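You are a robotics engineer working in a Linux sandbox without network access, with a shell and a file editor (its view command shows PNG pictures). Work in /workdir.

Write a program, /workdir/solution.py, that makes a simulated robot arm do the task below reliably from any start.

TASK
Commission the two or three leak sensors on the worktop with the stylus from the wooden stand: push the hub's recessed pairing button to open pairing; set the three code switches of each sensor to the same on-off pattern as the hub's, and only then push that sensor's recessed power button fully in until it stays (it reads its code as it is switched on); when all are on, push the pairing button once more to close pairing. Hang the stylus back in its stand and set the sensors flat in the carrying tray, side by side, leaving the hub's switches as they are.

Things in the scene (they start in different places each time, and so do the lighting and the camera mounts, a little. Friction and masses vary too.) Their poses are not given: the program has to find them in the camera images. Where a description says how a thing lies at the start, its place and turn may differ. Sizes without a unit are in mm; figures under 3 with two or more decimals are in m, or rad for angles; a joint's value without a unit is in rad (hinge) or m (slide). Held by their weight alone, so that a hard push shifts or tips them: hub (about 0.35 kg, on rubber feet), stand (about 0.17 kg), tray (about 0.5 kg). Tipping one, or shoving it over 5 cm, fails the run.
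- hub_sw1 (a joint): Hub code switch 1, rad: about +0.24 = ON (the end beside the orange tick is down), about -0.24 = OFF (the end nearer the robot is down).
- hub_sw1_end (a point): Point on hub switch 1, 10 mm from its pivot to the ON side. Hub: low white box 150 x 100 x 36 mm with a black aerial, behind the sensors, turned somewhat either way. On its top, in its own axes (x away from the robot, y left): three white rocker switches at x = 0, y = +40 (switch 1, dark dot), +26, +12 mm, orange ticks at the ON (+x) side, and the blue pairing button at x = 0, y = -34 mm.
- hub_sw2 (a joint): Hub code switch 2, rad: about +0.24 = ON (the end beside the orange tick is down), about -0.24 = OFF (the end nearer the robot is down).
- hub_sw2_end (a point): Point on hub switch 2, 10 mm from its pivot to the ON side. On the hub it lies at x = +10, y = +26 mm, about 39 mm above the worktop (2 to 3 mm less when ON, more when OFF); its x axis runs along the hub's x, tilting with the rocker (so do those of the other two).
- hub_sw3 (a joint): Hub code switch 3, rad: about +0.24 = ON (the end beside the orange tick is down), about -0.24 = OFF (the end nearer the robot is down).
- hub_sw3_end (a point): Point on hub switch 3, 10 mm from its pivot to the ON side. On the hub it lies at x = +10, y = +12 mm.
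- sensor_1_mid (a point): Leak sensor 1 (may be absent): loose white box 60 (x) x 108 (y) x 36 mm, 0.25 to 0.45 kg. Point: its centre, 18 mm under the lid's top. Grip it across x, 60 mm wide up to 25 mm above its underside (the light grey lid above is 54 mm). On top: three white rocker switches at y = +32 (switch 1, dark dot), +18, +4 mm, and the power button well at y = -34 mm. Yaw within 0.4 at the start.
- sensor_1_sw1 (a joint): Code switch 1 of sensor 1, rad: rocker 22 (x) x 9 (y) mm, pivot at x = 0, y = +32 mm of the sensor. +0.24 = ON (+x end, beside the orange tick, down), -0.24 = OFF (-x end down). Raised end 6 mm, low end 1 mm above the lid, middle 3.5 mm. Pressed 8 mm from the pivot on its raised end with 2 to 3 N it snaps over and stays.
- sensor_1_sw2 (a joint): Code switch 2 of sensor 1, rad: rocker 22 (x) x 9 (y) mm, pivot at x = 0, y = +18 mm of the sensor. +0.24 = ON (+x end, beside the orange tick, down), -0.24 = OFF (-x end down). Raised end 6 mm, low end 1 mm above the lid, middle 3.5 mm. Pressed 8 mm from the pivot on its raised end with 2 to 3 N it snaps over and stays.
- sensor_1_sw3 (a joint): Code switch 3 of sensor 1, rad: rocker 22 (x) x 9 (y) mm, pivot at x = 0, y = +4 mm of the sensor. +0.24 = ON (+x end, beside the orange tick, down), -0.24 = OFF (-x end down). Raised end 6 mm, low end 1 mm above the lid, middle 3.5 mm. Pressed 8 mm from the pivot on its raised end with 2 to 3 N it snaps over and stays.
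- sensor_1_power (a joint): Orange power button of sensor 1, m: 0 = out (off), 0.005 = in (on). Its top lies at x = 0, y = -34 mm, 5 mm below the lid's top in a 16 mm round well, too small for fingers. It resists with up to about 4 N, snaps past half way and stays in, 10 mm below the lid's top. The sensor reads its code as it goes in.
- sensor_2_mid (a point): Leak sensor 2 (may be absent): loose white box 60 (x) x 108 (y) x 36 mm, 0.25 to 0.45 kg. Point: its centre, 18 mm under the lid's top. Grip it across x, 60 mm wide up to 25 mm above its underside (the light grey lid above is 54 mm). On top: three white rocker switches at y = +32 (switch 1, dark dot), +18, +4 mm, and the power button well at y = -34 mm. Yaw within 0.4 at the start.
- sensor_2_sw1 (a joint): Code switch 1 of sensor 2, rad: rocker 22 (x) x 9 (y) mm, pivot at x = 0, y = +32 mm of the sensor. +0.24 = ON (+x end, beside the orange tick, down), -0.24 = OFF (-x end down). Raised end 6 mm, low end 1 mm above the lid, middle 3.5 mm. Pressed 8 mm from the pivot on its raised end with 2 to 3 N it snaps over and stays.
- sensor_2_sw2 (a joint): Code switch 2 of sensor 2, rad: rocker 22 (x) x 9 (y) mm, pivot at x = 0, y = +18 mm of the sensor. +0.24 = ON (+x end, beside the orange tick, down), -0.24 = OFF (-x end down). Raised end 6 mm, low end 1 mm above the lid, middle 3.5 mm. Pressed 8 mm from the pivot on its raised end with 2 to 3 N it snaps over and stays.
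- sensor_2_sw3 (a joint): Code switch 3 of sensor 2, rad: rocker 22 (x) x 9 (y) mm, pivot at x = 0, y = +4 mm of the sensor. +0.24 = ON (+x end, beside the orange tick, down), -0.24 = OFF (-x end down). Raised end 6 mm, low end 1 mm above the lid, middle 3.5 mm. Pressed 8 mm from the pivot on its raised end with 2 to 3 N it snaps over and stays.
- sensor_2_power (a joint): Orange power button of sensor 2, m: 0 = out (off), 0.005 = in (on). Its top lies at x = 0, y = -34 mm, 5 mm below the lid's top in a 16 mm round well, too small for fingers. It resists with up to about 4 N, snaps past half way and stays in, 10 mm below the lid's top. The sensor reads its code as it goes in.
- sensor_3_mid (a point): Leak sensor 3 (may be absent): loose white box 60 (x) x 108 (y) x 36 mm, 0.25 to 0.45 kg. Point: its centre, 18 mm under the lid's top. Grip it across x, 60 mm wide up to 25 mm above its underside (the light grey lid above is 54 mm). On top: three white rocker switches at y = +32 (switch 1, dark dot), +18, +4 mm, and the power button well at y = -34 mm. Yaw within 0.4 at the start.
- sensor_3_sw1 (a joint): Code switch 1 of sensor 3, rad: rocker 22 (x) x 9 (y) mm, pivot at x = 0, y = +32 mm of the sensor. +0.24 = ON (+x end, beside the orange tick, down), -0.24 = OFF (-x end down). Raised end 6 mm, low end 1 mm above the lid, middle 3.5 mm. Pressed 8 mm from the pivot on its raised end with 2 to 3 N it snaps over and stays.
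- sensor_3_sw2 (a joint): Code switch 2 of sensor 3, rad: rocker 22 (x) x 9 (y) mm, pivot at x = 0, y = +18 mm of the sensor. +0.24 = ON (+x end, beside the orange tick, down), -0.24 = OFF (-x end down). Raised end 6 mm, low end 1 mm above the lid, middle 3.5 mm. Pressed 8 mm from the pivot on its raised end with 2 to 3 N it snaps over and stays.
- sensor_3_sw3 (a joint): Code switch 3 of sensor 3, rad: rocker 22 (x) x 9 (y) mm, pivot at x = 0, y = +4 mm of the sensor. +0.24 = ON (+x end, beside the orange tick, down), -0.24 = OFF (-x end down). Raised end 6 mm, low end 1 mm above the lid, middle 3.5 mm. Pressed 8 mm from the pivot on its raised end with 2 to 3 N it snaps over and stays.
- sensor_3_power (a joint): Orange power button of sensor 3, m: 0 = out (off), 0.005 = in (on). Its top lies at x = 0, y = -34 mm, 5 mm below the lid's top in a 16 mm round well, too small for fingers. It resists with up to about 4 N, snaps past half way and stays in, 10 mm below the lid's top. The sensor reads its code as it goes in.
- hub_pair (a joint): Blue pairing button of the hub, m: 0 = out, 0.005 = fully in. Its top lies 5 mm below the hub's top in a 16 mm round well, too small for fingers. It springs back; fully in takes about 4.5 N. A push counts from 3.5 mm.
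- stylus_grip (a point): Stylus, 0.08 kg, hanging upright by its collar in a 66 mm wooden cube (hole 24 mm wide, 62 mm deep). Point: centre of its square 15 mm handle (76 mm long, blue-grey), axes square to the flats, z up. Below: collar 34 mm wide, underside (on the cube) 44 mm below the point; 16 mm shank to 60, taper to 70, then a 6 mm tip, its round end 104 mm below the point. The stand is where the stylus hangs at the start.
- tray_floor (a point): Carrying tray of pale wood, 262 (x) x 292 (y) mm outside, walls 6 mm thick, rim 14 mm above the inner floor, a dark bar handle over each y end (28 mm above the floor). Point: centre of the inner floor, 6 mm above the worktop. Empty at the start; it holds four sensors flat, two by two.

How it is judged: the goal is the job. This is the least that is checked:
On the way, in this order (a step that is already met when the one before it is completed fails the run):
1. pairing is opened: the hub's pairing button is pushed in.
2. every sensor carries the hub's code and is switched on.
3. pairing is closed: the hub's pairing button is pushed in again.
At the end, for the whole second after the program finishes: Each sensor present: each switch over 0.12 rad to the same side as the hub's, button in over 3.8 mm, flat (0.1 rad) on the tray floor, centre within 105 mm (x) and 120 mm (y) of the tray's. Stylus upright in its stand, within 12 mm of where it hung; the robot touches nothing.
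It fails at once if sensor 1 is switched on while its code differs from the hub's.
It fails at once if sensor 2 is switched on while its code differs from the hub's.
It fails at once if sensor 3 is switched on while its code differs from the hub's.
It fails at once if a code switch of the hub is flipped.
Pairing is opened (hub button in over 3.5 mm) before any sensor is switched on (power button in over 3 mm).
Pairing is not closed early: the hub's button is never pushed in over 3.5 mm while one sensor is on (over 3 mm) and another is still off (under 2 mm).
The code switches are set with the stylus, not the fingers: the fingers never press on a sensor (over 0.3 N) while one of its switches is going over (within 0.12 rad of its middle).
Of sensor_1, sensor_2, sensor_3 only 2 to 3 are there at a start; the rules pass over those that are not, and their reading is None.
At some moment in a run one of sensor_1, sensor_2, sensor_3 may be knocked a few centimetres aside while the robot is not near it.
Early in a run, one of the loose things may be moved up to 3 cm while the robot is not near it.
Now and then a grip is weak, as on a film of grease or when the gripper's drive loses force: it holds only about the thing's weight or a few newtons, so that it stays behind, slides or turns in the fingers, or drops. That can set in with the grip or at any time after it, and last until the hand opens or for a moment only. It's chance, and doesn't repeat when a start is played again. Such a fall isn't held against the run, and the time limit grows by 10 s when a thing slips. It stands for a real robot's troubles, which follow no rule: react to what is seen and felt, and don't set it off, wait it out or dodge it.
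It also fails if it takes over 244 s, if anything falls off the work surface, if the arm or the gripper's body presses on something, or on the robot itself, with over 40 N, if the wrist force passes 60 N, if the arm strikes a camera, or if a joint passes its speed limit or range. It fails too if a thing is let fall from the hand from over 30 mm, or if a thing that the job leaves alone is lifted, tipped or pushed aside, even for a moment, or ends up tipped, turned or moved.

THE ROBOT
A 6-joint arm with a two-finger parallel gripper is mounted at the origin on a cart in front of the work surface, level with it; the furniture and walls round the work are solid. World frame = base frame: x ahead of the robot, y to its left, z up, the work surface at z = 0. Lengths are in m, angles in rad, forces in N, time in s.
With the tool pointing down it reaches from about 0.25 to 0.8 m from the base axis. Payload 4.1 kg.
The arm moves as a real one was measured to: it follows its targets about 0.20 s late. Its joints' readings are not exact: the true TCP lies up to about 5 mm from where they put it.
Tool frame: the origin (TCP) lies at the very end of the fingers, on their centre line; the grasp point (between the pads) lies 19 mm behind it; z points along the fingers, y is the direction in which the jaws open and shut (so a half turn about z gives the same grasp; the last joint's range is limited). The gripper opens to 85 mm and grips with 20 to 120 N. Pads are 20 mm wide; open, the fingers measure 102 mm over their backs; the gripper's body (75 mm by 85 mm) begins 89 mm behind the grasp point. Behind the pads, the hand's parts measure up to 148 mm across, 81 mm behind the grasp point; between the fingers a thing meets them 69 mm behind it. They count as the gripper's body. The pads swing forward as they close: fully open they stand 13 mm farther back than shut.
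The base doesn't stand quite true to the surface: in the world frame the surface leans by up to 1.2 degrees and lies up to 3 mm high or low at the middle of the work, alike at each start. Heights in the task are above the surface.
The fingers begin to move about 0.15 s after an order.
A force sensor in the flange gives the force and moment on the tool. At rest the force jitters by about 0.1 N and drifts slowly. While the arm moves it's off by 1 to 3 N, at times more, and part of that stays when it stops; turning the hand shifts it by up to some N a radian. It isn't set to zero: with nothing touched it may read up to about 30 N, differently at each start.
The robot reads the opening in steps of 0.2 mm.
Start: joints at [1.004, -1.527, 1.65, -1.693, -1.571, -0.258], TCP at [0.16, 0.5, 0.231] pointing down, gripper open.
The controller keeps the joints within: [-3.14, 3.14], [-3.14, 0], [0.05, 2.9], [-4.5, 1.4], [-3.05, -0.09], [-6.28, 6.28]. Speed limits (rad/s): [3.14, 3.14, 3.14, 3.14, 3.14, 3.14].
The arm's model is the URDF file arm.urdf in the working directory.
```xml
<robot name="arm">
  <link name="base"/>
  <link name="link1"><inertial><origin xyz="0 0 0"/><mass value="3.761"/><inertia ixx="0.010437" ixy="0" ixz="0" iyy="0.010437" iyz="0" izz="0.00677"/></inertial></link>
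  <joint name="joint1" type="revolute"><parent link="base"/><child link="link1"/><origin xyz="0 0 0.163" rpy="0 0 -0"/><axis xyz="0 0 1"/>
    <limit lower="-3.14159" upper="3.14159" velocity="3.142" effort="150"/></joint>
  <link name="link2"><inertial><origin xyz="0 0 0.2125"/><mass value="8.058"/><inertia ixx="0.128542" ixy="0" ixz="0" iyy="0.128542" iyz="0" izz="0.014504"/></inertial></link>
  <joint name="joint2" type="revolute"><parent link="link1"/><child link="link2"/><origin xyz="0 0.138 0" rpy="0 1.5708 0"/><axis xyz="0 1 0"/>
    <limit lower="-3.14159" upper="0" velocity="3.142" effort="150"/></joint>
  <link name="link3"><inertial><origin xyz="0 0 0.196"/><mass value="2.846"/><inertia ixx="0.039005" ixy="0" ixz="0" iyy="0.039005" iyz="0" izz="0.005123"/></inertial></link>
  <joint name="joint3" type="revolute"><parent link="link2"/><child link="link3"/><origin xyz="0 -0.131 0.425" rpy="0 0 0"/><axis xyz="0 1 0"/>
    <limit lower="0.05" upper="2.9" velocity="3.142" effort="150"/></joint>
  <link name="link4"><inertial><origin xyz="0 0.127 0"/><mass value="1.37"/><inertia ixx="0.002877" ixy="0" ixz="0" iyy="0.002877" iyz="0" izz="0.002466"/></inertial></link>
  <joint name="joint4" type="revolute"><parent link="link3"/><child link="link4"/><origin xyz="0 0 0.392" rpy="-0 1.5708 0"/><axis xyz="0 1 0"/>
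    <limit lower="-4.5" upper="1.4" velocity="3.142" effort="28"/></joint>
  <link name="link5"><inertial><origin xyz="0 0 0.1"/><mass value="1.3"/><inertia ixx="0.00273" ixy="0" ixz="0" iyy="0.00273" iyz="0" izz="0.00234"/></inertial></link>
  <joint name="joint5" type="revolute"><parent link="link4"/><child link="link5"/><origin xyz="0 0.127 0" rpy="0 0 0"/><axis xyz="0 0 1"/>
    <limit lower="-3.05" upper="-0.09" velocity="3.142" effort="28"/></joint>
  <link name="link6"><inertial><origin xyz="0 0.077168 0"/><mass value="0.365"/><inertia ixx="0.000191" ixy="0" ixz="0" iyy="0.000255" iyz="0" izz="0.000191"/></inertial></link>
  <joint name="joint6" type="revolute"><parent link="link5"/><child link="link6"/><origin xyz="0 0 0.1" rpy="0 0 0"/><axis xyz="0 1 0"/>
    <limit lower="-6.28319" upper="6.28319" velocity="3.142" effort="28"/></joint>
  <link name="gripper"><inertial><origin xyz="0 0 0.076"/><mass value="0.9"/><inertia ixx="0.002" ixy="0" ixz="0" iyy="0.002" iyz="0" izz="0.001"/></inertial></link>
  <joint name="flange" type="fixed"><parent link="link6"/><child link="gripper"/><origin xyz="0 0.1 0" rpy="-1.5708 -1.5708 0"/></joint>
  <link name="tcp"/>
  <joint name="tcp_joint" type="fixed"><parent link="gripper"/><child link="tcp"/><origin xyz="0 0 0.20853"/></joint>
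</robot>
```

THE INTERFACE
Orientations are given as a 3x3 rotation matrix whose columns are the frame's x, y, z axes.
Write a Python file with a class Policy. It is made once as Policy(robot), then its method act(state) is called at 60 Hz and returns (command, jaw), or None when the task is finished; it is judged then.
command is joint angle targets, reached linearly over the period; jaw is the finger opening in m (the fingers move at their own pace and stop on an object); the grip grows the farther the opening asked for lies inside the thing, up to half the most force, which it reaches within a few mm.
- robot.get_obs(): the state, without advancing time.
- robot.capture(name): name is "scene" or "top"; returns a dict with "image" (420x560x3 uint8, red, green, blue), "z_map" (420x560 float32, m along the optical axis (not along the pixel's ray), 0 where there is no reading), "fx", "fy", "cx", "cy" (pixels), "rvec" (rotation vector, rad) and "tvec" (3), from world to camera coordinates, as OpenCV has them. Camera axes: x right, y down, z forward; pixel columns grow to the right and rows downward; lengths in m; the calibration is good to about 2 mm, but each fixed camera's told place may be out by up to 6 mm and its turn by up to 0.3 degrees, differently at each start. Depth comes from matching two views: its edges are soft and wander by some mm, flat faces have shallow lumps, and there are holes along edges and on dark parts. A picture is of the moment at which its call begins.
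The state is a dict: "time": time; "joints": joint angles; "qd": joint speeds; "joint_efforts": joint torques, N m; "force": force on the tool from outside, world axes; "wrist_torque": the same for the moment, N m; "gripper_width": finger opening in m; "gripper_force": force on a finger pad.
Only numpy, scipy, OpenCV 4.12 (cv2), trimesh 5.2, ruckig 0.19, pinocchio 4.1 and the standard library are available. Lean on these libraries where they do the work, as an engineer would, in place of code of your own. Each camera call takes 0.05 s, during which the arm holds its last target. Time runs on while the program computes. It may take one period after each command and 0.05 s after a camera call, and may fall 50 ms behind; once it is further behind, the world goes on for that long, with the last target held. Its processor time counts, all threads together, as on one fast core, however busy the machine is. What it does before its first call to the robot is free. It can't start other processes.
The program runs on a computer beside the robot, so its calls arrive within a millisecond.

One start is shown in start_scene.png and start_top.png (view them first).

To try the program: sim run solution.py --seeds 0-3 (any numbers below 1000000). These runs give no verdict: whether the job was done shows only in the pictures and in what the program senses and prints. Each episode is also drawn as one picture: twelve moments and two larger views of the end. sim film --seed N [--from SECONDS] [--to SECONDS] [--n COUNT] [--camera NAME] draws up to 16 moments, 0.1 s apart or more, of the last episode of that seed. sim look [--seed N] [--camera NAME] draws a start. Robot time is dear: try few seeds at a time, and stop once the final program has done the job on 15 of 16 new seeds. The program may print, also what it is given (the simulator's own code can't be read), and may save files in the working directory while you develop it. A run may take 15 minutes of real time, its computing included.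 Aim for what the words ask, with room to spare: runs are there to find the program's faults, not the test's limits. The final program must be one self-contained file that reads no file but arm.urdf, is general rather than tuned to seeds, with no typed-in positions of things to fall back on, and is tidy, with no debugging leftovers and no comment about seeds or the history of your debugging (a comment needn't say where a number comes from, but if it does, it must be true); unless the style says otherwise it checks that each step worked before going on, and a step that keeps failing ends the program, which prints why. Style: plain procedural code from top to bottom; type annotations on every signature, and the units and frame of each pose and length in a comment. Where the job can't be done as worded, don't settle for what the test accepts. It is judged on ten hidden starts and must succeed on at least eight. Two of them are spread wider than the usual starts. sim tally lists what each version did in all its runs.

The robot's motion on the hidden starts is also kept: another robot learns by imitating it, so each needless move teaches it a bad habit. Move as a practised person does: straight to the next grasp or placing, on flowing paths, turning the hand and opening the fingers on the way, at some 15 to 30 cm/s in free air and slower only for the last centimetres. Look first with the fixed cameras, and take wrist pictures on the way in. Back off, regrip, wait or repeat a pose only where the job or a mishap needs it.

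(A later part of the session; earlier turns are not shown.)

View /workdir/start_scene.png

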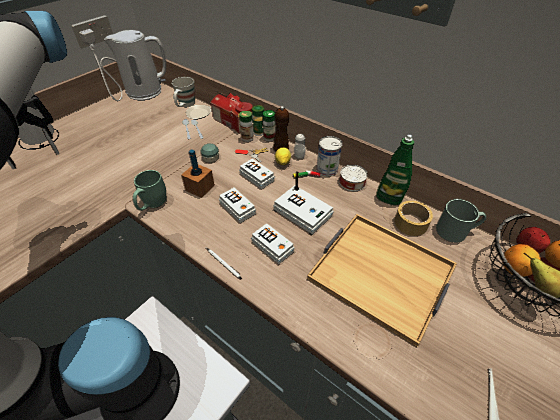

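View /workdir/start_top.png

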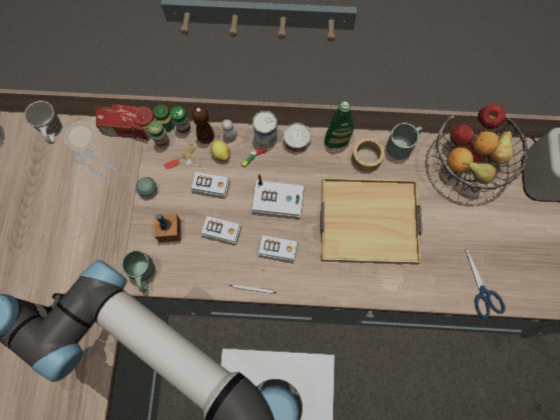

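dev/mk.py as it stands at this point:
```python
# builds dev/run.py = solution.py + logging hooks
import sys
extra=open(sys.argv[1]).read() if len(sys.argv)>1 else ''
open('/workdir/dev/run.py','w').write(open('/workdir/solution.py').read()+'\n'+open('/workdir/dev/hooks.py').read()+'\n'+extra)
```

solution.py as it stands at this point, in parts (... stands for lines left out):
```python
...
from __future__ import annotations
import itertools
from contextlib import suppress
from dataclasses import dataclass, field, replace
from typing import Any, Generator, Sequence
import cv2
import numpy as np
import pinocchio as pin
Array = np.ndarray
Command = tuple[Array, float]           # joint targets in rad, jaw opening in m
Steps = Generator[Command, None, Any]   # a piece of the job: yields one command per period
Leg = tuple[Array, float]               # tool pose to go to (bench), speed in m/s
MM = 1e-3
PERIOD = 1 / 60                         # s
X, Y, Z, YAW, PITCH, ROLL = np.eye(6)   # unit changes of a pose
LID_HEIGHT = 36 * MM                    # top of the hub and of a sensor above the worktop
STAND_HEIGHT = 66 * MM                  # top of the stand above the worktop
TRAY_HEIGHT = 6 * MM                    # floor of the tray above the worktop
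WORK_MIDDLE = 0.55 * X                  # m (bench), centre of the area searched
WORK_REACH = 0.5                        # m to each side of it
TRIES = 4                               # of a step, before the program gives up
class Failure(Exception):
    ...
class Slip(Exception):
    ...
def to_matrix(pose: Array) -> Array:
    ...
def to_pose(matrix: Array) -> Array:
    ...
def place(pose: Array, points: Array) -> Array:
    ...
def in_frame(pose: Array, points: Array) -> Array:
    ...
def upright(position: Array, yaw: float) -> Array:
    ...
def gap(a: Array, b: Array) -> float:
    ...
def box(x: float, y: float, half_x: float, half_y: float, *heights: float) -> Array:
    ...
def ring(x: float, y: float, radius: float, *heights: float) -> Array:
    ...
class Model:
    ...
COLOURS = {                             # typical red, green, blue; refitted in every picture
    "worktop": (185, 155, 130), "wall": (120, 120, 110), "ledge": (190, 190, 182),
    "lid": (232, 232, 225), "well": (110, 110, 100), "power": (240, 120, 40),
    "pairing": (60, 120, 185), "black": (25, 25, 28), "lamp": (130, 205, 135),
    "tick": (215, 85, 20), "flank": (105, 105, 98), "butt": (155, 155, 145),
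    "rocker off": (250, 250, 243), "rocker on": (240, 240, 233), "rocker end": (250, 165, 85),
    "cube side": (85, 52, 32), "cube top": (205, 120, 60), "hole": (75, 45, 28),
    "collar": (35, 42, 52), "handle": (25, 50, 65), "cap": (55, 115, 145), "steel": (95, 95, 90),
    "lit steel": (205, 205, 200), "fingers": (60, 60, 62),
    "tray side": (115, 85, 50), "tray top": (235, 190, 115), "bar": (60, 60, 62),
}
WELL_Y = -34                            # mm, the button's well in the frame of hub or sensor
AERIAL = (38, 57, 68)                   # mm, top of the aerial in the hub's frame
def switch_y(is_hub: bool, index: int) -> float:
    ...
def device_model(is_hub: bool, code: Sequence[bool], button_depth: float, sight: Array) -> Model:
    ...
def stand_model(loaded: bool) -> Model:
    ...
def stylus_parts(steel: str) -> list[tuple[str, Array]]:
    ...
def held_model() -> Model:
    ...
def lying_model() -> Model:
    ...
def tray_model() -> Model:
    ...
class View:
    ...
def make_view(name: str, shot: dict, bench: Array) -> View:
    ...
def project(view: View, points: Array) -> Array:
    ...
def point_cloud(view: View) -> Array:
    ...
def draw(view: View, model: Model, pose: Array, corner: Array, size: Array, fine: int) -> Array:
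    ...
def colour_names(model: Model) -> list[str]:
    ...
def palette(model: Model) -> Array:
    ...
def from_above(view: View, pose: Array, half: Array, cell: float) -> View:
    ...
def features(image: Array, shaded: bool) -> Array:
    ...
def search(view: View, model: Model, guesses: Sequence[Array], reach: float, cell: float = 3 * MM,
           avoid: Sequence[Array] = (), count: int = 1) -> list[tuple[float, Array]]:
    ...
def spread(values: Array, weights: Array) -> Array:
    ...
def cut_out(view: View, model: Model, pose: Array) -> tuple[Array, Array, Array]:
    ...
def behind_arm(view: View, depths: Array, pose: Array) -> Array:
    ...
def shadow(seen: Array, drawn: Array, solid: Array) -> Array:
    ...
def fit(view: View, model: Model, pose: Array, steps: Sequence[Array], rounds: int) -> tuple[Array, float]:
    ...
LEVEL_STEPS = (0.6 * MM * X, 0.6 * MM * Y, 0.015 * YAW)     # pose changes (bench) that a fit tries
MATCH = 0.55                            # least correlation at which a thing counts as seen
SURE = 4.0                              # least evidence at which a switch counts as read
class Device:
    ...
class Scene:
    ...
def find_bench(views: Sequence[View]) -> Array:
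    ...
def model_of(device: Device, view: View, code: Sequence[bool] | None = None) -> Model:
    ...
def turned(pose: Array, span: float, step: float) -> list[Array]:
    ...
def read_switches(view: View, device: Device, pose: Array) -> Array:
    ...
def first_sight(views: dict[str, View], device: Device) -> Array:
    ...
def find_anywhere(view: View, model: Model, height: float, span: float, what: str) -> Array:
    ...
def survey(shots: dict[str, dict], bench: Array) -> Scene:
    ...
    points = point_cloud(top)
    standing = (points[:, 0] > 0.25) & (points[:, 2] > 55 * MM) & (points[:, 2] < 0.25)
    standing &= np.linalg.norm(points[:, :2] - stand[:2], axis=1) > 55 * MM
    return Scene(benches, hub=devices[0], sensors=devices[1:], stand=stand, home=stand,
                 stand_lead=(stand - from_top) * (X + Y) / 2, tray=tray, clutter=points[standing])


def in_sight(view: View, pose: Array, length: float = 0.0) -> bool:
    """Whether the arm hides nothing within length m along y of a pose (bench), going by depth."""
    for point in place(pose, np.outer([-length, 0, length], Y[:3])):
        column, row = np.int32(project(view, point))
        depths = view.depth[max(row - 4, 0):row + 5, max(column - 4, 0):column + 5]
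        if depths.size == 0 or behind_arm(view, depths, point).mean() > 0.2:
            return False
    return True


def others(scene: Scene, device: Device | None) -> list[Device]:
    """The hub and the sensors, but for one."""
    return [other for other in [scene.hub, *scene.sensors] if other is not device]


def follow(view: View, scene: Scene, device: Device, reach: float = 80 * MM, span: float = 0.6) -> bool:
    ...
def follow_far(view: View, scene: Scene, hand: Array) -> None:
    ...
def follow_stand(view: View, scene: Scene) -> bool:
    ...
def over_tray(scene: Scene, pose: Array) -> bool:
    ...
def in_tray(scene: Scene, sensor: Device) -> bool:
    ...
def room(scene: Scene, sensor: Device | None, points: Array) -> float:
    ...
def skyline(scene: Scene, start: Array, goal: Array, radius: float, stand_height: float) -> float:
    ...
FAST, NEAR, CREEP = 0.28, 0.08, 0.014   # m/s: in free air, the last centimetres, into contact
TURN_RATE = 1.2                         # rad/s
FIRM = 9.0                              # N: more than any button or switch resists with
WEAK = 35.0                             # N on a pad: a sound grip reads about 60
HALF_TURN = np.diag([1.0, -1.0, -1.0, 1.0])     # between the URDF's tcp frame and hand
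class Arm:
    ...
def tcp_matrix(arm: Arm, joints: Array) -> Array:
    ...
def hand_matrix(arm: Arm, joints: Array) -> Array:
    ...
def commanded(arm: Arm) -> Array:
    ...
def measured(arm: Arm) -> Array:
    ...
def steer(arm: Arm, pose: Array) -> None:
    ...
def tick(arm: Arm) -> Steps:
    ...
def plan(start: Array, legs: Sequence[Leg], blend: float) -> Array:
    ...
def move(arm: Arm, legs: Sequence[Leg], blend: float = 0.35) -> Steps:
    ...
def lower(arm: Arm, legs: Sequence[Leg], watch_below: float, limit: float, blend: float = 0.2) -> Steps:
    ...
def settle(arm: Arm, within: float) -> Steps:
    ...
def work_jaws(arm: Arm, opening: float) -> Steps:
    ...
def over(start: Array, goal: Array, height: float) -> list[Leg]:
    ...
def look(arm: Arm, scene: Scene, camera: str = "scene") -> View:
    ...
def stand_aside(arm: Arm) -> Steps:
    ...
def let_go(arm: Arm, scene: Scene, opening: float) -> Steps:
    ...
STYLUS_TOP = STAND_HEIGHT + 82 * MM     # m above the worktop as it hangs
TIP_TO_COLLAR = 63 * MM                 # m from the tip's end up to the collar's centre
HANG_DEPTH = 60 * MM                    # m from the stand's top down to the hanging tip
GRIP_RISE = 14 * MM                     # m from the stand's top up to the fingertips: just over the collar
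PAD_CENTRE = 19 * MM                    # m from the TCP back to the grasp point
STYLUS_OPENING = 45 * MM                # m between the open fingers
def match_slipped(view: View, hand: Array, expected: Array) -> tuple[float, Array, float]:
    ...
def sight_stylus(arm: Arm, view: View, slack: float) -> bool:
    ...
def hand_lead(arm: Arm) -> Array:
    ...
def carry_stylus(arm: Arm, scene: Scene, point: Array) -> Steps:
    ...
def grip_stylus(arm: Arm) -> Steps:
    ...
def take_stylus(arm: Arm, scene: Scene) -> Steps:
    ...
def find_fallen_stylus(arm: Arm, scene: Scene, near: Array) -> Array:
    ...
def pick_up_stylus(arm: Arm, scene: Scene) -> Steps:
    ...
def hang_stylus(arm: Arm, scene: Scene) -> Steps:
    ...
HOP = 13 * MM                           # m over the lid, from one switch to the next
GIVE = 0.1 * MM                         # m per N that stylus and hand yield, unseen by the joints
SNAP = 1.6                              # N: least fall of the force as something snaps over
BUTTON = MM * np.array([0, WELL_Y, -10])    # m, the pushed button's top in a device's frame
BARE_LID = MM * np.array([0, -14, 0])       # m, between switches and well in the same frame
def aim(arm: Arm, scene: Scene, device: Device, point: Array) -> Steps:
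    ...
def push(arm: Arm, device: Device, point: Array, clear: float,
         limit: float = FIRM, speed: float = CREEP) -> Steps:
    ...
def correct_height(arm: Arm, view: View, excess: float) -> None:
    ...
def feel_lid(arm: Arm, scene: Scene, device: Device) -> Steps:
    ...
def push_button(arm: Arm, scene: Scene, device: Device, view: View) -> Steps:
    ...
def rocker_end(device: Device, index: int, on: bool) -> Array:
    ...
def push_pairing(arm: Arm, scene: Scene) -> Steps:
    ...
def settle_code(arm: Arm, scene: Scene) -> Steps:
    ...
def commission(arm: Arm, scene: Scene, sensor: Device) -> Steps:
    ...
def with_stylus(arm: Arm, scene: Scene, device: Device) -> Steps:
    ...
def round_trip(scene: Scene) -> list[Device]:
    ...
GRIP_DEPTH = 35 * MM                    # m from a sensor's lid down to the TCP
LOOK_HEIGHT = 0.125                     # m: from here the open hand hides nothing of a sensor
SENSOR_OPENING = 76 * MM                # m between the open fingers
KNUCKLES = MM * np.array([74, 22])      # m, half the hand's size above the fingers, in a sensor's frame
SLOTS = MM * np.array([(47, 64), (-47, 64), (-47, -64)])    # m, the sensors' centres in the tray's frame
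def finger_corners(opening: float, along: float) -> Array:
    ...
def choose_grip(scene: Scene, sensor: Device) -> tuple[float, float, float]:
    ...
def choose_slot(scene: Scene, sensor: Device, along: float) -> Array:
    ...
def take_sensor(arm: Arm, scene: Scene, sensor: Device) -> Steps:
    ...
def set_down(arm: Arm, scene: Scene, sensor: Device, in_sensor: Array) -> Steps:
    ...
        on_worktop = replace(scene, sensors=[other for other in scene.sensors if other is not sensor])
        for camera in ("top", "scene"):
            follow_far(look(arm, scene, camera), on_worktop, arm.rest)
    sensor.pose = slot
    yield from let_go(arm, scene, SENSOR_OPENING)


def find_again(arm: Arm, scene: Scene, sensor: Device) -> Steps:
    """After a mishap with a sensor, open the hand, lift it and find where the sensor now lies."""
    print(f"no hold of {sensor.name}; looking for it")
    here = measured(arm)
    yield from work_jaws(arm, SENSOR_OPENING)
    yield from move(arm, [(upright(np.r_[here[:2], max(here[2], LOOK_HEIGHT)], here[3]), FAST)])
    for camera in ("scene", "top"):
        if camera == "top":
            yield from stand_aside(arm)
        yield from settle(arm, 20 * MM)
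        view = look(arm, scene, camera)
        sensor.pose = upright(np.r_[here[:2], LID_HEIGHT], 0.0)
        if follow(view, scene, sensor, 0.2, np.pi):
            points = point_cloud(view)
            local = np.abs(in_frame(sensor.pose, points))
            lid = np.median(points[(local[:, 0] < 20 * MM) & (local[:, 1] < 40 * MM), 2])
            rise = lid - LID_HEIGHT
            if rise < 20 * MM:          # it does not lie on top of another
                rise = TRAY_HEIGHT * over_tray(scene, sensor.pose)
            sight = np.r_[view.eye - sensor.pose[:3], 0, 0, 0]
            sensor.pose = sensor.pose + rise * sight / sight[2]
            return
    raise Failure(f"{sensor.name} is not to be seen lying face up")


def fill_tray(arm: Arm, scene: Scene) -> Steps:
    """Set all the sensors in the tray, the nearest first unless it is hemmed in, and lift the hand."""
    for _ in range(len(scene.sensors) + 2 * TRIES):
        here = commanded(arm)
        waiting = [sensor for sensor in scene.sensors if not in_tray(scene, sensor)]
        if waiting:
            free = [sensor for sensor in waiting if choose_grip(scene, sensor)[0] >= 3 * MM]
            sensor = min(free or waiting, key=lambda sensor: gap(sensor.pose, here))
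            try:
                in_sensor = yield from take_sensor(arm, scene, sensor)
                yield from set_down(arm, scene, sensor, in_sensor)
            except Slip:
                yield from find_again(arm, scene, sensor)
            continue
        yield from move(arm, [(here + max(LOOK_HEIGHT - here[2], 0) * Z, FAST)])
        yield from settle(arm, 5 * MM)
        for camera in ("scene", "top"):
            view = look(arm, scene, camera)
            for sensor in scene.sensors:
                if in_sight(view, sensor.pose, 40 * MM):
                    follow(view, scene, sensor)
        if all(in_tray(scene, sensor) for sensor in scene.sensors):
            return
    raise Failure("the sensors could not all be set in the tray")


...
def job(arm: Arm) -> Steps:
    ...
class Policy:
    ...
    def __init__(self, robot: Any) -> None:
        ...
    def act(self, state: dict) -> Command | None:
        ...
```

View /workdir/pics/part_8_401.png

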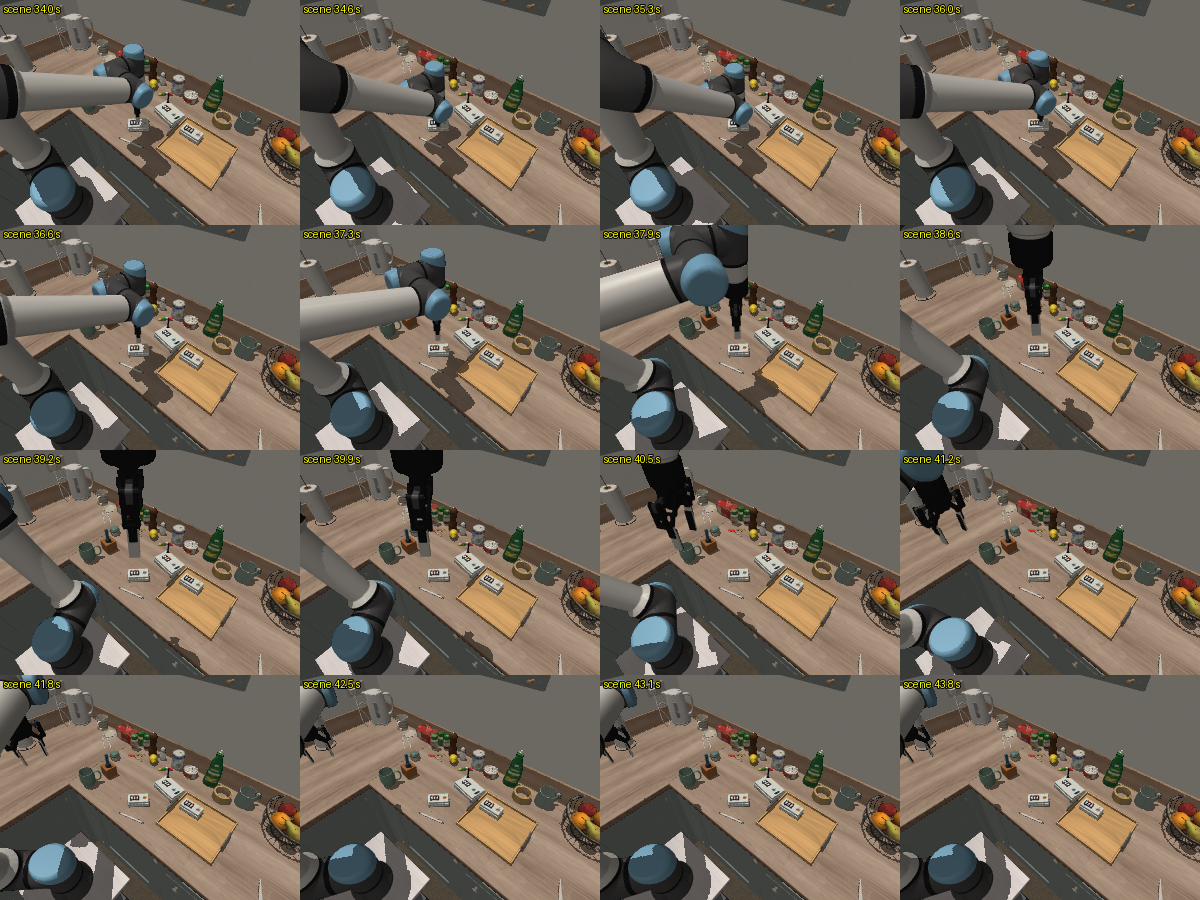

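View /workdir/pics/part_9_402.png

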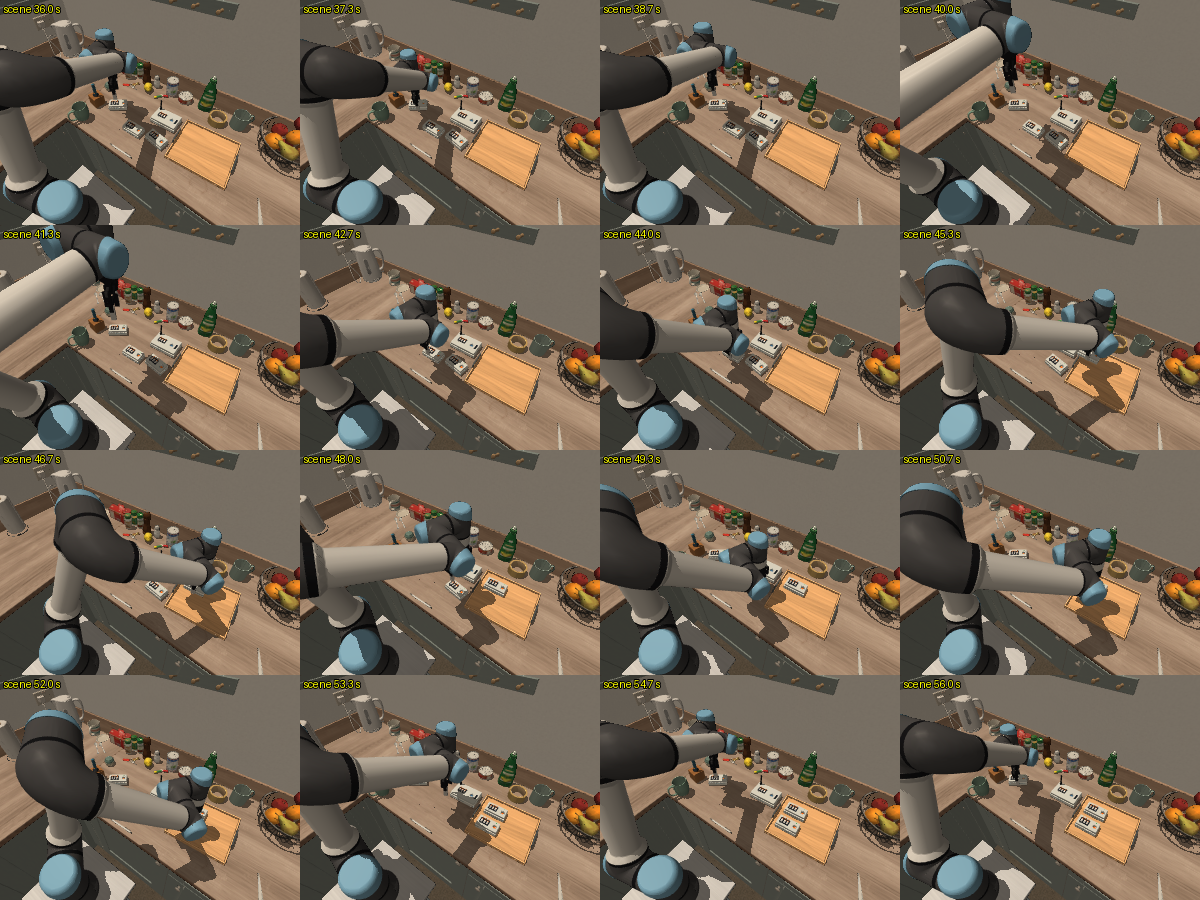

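```bash
cd /workdir && python - <<'E'
s=open('solution.py').read()
def rep(a,b,n=1):
    global s
    assert s.count(a)==n,(a,s.count(a))
    s=s.replace(a,b)
a=s.index('def in_sight'); b=s.index('def others')
s=s[:a]+'''def depths_around(view: View, point: Array) -> Array:
    """The depths (m) in the few pixels around the image of a point (m, bench)."""
    column, row = np.int32(project(view, point[:3]))
    return view.depth[max(row - 4, 0):row + 5, max(column - 4, 0):column + 5]


def in_sight(view: View, pose: Array, length: float = 0.0) -> bool:
    """Whether the arm hides nothing within length m along y of a pose (bench), going by depth."""
    for point in place(pose, np.outer([-length, 0, length], Y[:3])):
        depths = depths_around(view, point)
        if depths.size == 0 or behind_arm(view, depths, point).mean() > 0.2:
            return False
    return True


'''+s[b:]
a=s.index('def find_again'); b=s.index('def fill_tray')
s=s[:a]+'''def correct_level(view: View, scene: Scene, sensor: Device) -> None:
    """Move a sensor that was matched at worktop level up its line of sight, to what it lies on."""
    sight = np.r_[view.eye - sensor.pose[:3], 0, 0, 0]
    depths = depths_around(view, sensor.pose)
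    rises = sight[2] * (1 - depths / (view.matrix[2] @ np.r_[sensor.pose[:3], 1]))
    stacked = (20 * MM < rises) & (rises < 55 * MM)     # on the hub or another sensor
    rise = np.median(rises[stacked]) if stacked.mean() > 0.5 else TRAY_HEIGHT * over_tray(scene, sensor.pose)
    sensor.pose = sensor.pose + rise * sight / sight[2]


def find_again(arm: Arm, scene: Scene, sensor: Device) -> Steps:
    """After a mishap with a sensor, open the hand, lift it and find where the sensor now lies."""
    print(f"no hold of {sensor.name}; looking for it")
    here = measured(arm)
    yield from work_jaws(arm, SENSOR_OPENING)
    yield from move(arm, [(upright(np.r_[here[:2], max(here[2], LOOK_HEIGHT)], here[3]), FAST)])
    yield from settle(arm, 20 * MM)
    view = look(arm, scene)
    sensor.pose = upright(np.r_[here[:2], LID_HEIGHT], 0.0)
    if not follow(view, scene, sensor, 0.15, np.pi / 2):
        yield from stand_aside(arm)
        view = look(arm, scene, "top")
        sensor.pose = WORK_MIDDLE + LID_HEIGHT * Z
        if not follow(view, scene, sensor, WORK_REACH, np.pi):
            raise Failure(f"{sensor.name} is not to be seen lying face up")
    correct_level(view, scene, sensor)


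'''+s[b:]
open('solution.py','w').write(s)
E
awk 'length>108{print FNR": "$0}' solution.py
cat > dev/x_sdrop.py <<'E'
# dev test: open the jaws briefly while a sensor is carried
_Q=Policy; _d=dict(n=0,k=0,y0=None,held=False)
_ts2=take_sensor
def take_sensor(arm,scene,d):
    _d['sc']=scene; r=yield from _ts2(arm,scene,d); _d['y0']=measured(arm)[1]; _d['held']=True; _d['c']=_d.get('c',0)+1; return r
class Policy(_Q):
    def act(self,state):
        o=super().act(state)
        if o is None: return o
        if _d['held'] and self.arm.least_width>.04:
            p=measured(self.arm); rim=_d['sc'].tray[1]+.146; c=_d['c']
            if (c==1 and p[2]>.004) or (c==2 and p[1]<(_d['y0']+rim)/2+.08) or (c==3 and p[1]<rim+.085) or (c==5 and p[1]<rim+.02):
                _d['held']=False; _d['k']=10; print(_t(),'OPEN',c,_pm(p)[:3])
        if _d['k']: _d['k']-=1; return o[0],.066
        return o
_fa=find_again
def find_again(arm,scene,d):
    yield from _fa(arm,scene,d); print(_t(),'found',_pm(d.pose)[:4],in_tray(scene,d))
def with_stylus(*a): yield from ()
def take_stylus(*a): yield from ()
def hang_stylus(*a): yield from ()
E
python dev/mk.py dev/x_sdrop.py && sim run dev/run.py --seeds 401,402,208 2>&1 | cut -c1-170
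```

```text
1244:     rise = np.median(rises[stacked]) if stacked.mean() > 0.5 else TRAY_HEIGHT * over_tray(scene, sensor.pose)
seed 401: ran (17.32 s, 1.57 s of it while the program computed)
  peaks (forces smoothed over 0.04 s; joint_speed as a share of its limit): {'wrist_N': 18.08, 'joint_speed': 0.25}
  printed:
    cam half diff [-1.1 -2.6] stand [488.4 344.8  66.   -9.4] [ 0.2 -0.3] tray [ 524. -260.    6.   -0.]
    the hub [616.4  -1.7  36.  -12.1] [10.   9.2 11.9]
    sensor 1 [543.4 165.2  36.   -0.4] [ 13.5 -16.6  15.7]
    sensor 2 [445.9  72.4  36.   43.6] [ -9.8 -12.1  11.4]
    5.4 lower False z 4.1 F -0.4 w 76.0
    5.8 grip sensor 1 [60.8 76.   0. ]
    6.0 OPEN 1 [542.9 164.7   4.7]
    no hold of sensor 1; looking for it
    7.5 follow sensor 1 True [0.12, 0.79] [-2.6 37.8 -0.3]
    7.5 found [545.4 151.8  36.   -0.3] False
    9.4 lower False z 4.1 F 0.3 w 76.0
    9.8 grip sensor 1 [53.2 76.   0. ]
    10.6 OPEN 2 [549.9  96.7  61.8]
    no hold of sensor 1; looking for it
    12.1 follow sensor 1 False [0.08, 0.36] [0. 0. 0.]
    15.3 follow sensor 1 False [0.19, 0.47] [0. 0. 0.]
    stopped: sensor 1 is not to be seen lying face up
    WEAK FORCE [ 1.2 10.9] 0.0
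    log 72032
seed 402: ran (81.89 s, 5.36 s of it while the program computed)
  peaks (forces smoothed over 0.04 s; joint_speed as a share of its limit): {'wrist_N': 23.85, 'joint_speed': 0.37}
  printed:
    cam half diff [ 2.5 -4.3] stand [473.3 400.4  66.  -11.4] [-0.6  0.8] tray [ 539.8 -284.2    6.     2.9]
    the hub [593.  -17.6  36.    1.8] [8.4 8.8 5.5]
    sensor 1 [454.4 -48.1  36.   -8.8] [ 10.7 -15.3  10.4]
    sensor 2 [437.3  87.5  36.    0.1] [-17.  -12.8   9.7]
    sensor 3 [521.9 274.2  36.   37.1] [-11.7  -9.7  -8.8]
    5.2 lower False z 4.1 F -0.2 w 76.0
    5.6 grip sensor 3 [93.3 76.   0. ]
    5.9 OPEN 1 [521.1 274.2   4.6]
    no hold of sensor 3; looking for it
    7.2 follow sensor 3 True [0.36, 0.78] [-14.8  -2.8  40.8]
    7.2 found [508.7 264.6  36.   40.8] False
    9.0 lower False z 4.1 F -0.6 w 76.0
    9.4 grip sensor 3 [81.7 76.   0. ]
    10.4 OPEN 2 [528.2 142.9  63.5]
    no hold of sensor 3; looking for it
    11.9 follow sensor 3 False [0.02, 0.43] [0. 0. 0.]
    15.0 follow sensor 3 True [-0.03, 0.77] [-0.3 95.4  1.5]
    15.0 found [549.7  95.4  36.    1.5] False
    19.1 lower False z 4.1 F 0.7 w 76.0
    19.5 grip sensor 2 [32.3 76.   0. ]
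    20.7 OPEN 3 [507.2 -56.5  64. ]
    no hold of sensor 2; looking for it
    22.2 follow sensor 2 True [0.19, 0.59] [19.9  1.4 -8.6]
    22.2 found [ 563.7 -182.4   65.2   -8.6] False
    24.1 lower False z 33.3 F -0.0 w 76.0
    24.5 grip sensor 2 [52.4 76.   0. ]
    25.4 lower True z 30.1 F 9.3 w 56.6
    sensor 2 landed too high; looking at the tray again
    29.5 follow sensor 3 True [0.63, 0.75] [2.9 0.7 7. ]
    29.6 follow sensor 3 False [0.27, 0.43] [0. 0. 0.]
    33.6 lower True z 29.5 F 7.9 w 56.3
    36.4 lower False z 4.2 F -0.2 w 76.0
    36.4 follow sensor 2 True [0.52, 0.79] [-2.7  9.5  6.3]
    36.8 grip sensor 1 [38.5 76.   0. ]
    37.6 OPEN 5 [ 469.7 -119.2   62.9]
    no hold of sensor 1; looking for it
    39.2 follow sensor 1 True [0.15, 0.77] [-26.6   8.1  -0.7]
    39.2 found [ 458.8 -210.4   42.    -0.7] True
    40.7 follow sensor 3 False [0.25, 0.44] [0. 0. 0.]
    no hold of sensor 3; looking for it
    41.2 follow sensor 3 False [0.15, 0.47] [0. 0. 0.]
    44.0 follow sensor 3 True [-0.06, 0.76] [ 2.6 96.5  8.7]
    44.0 found [552.6  96.5  36.    8.7] False
    48.0 follow sensor 3 False [0.29, 0.44] [0. 0. 0.]
    no hold of sensor 3; looking for it
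    48.4 follow sensor 3 False [0.22, 0.46] [0. 0. 0.]
    51.2 follow sensor 3 True [-0.06, 0.76] [ 2.6 96.5  8.7]
    51.2 found [552.6  96.5  36.    8.7] False
    55.1 follow sensor 3 False [0.29, 0.44] [0. 0. 0.]
    no hold of sensor 3; looking for it
    55.5 follow sensor 3 False [0.22, 0.46] [0. 0. 0.]
    58.3 follow sensor 3 True [-0.06, 0.76] [ 2.6 96.6  8.8]
    58.3 found [552.6  96.6  36.    8.8] False
    62.2 follow sensor 3 False [0.28, 0.44] [0. 0. 0.]
    no hold of sensor 3; looking for it
    62.7 follow sensor 3 False [0.22, 0.46] [0. 0. 0.]
    65.5 follow sensor 3 True [-0.05, 0.76] [ 2.6 96.6  8.6]
    65.5 found [552.6  96.6  36.    8.6] False
    69.4 follow sensor 3 False [0.29, 0.44] [0. 0. 0.]
    no hold of sensor 3; looking for it
    69.9 follow sensor 3 False [0.23, 0.46] [0. 0. 0.]
    72.7 follow sensor 3 True [-0.06, 0.76] [ 2.6 96.5  8.8]
    72.7 found [552.6  96.5  36.    8.8] False
    76.6 follow sensor 3 False [0.29, 0.44] [0. 0. 0.]
    no hold of sensor 3; looking for it
    77.0 follow sensor 3 False [0.22, 0.46] [0. 0. 0.]
    79.8 follow sensor 3 True [-0.06, 0.76] [ 2.6 96.6  8.7]
    79.8 found [552.6  96.6  36.    8.7] False
    stopped: the sensors could not all be set in the tray
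    WEAK FORCE [ 1.3 20.9] 0.0
    log 06556
seed 208: ran (16.68 s, 1.7 s of it while the program computed)
  peaks (forces smoothed over 0.04 s; joint_speed as a share of its limit): {'wrist_N': 19.28, 'joint_speed': 0.26}
  printed:
    cam half diff [3.7 0.7] stand [526.5 352.3  66.    1.7] [0.5 1.8] tray [ 479.6 -332.3    6.     7.6]
    the hub [680.2 -17.3  36.  -17.2] [10.1 11.1 11.2]
    sensor 1 [496.6 -54.5  36.   24.2] [ 8.  -8.9  8.7]
    sensor 2 [599.6 228.6  36.   37.1] [ 9.4 -6.4  8.8]
    sensor 3 [502.3 149.7  36.   -9.8] [-11.4 -13.2  12.4]
    4.5 lower False z 4.1 F 0.1 w 76.0
    4.9 grip sensor 3 [52.9 76.   0. ]
    5.2 OPEN 1 [501.8 150.2   4.8]
    no hold of sensor 3; looking for it
    6.7 follow sensor 3 True [0.13, 0.78] [ 15.2  42.8 -11.8]
    6.7 found [520.1 142.   36.  -11.8] False
    8.6 lower False z 4.1 F 1.1 w 76.0
    9.0 grip sensor 3 [44.4 76.   0. ]
    9.9 OPEN 2 [520.3  55.7  63.2]
    no hold of sensor 3; looking for it
    11.4 follow sensor 3 False [0.02, 0.34] [0. 0. 0.]
    14.6 follow sensor 3 False [-0.07, 0.48] [0. 0. 0.]
    stopped: sensor 3 is not to be seen lying face up
    WEAK FORCE [ 1.2 10.2] 0.0
    log 58475
seed 208 drawn, picture: /workdir/pics/film_51_208.png
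seed 401 drawn, picture: /workdir/pics/film_51_401.png
seed 402 drawn, picture: /workdir/pics/film_51_402.png
3 run
```

```bash
cd /workdir && cat > dev/ends.py <<'E'
import sys,pickle; sys.path.insert(0,'.')
from solution import *
R=[]
for k in sys.argv[1:]:
    G=pickle.load(open(f'data/r{k}.pkl','rb')); row=[]
    for n in ('top','scene'):
        v=make_view(n,G['end'][n],G['benches'][n]); c=project(v,np.array([.52,-.05,.02])); w=(220,140) if n=='top' else (220,140)
        row.append(cv2.resize(cv2.getRectSubPix(G['end'][n]['image'],w,tuple(c))[...,::-1],(880,560),interpolation=cv2.INTER_CUBIC))
    R.append(np.hstack(row))
cv2.imwrite('pics/a.png',np.vstack(R))
E
python dev/ends.py 72032 06556 58475
```

View /workdir/pics/a.png

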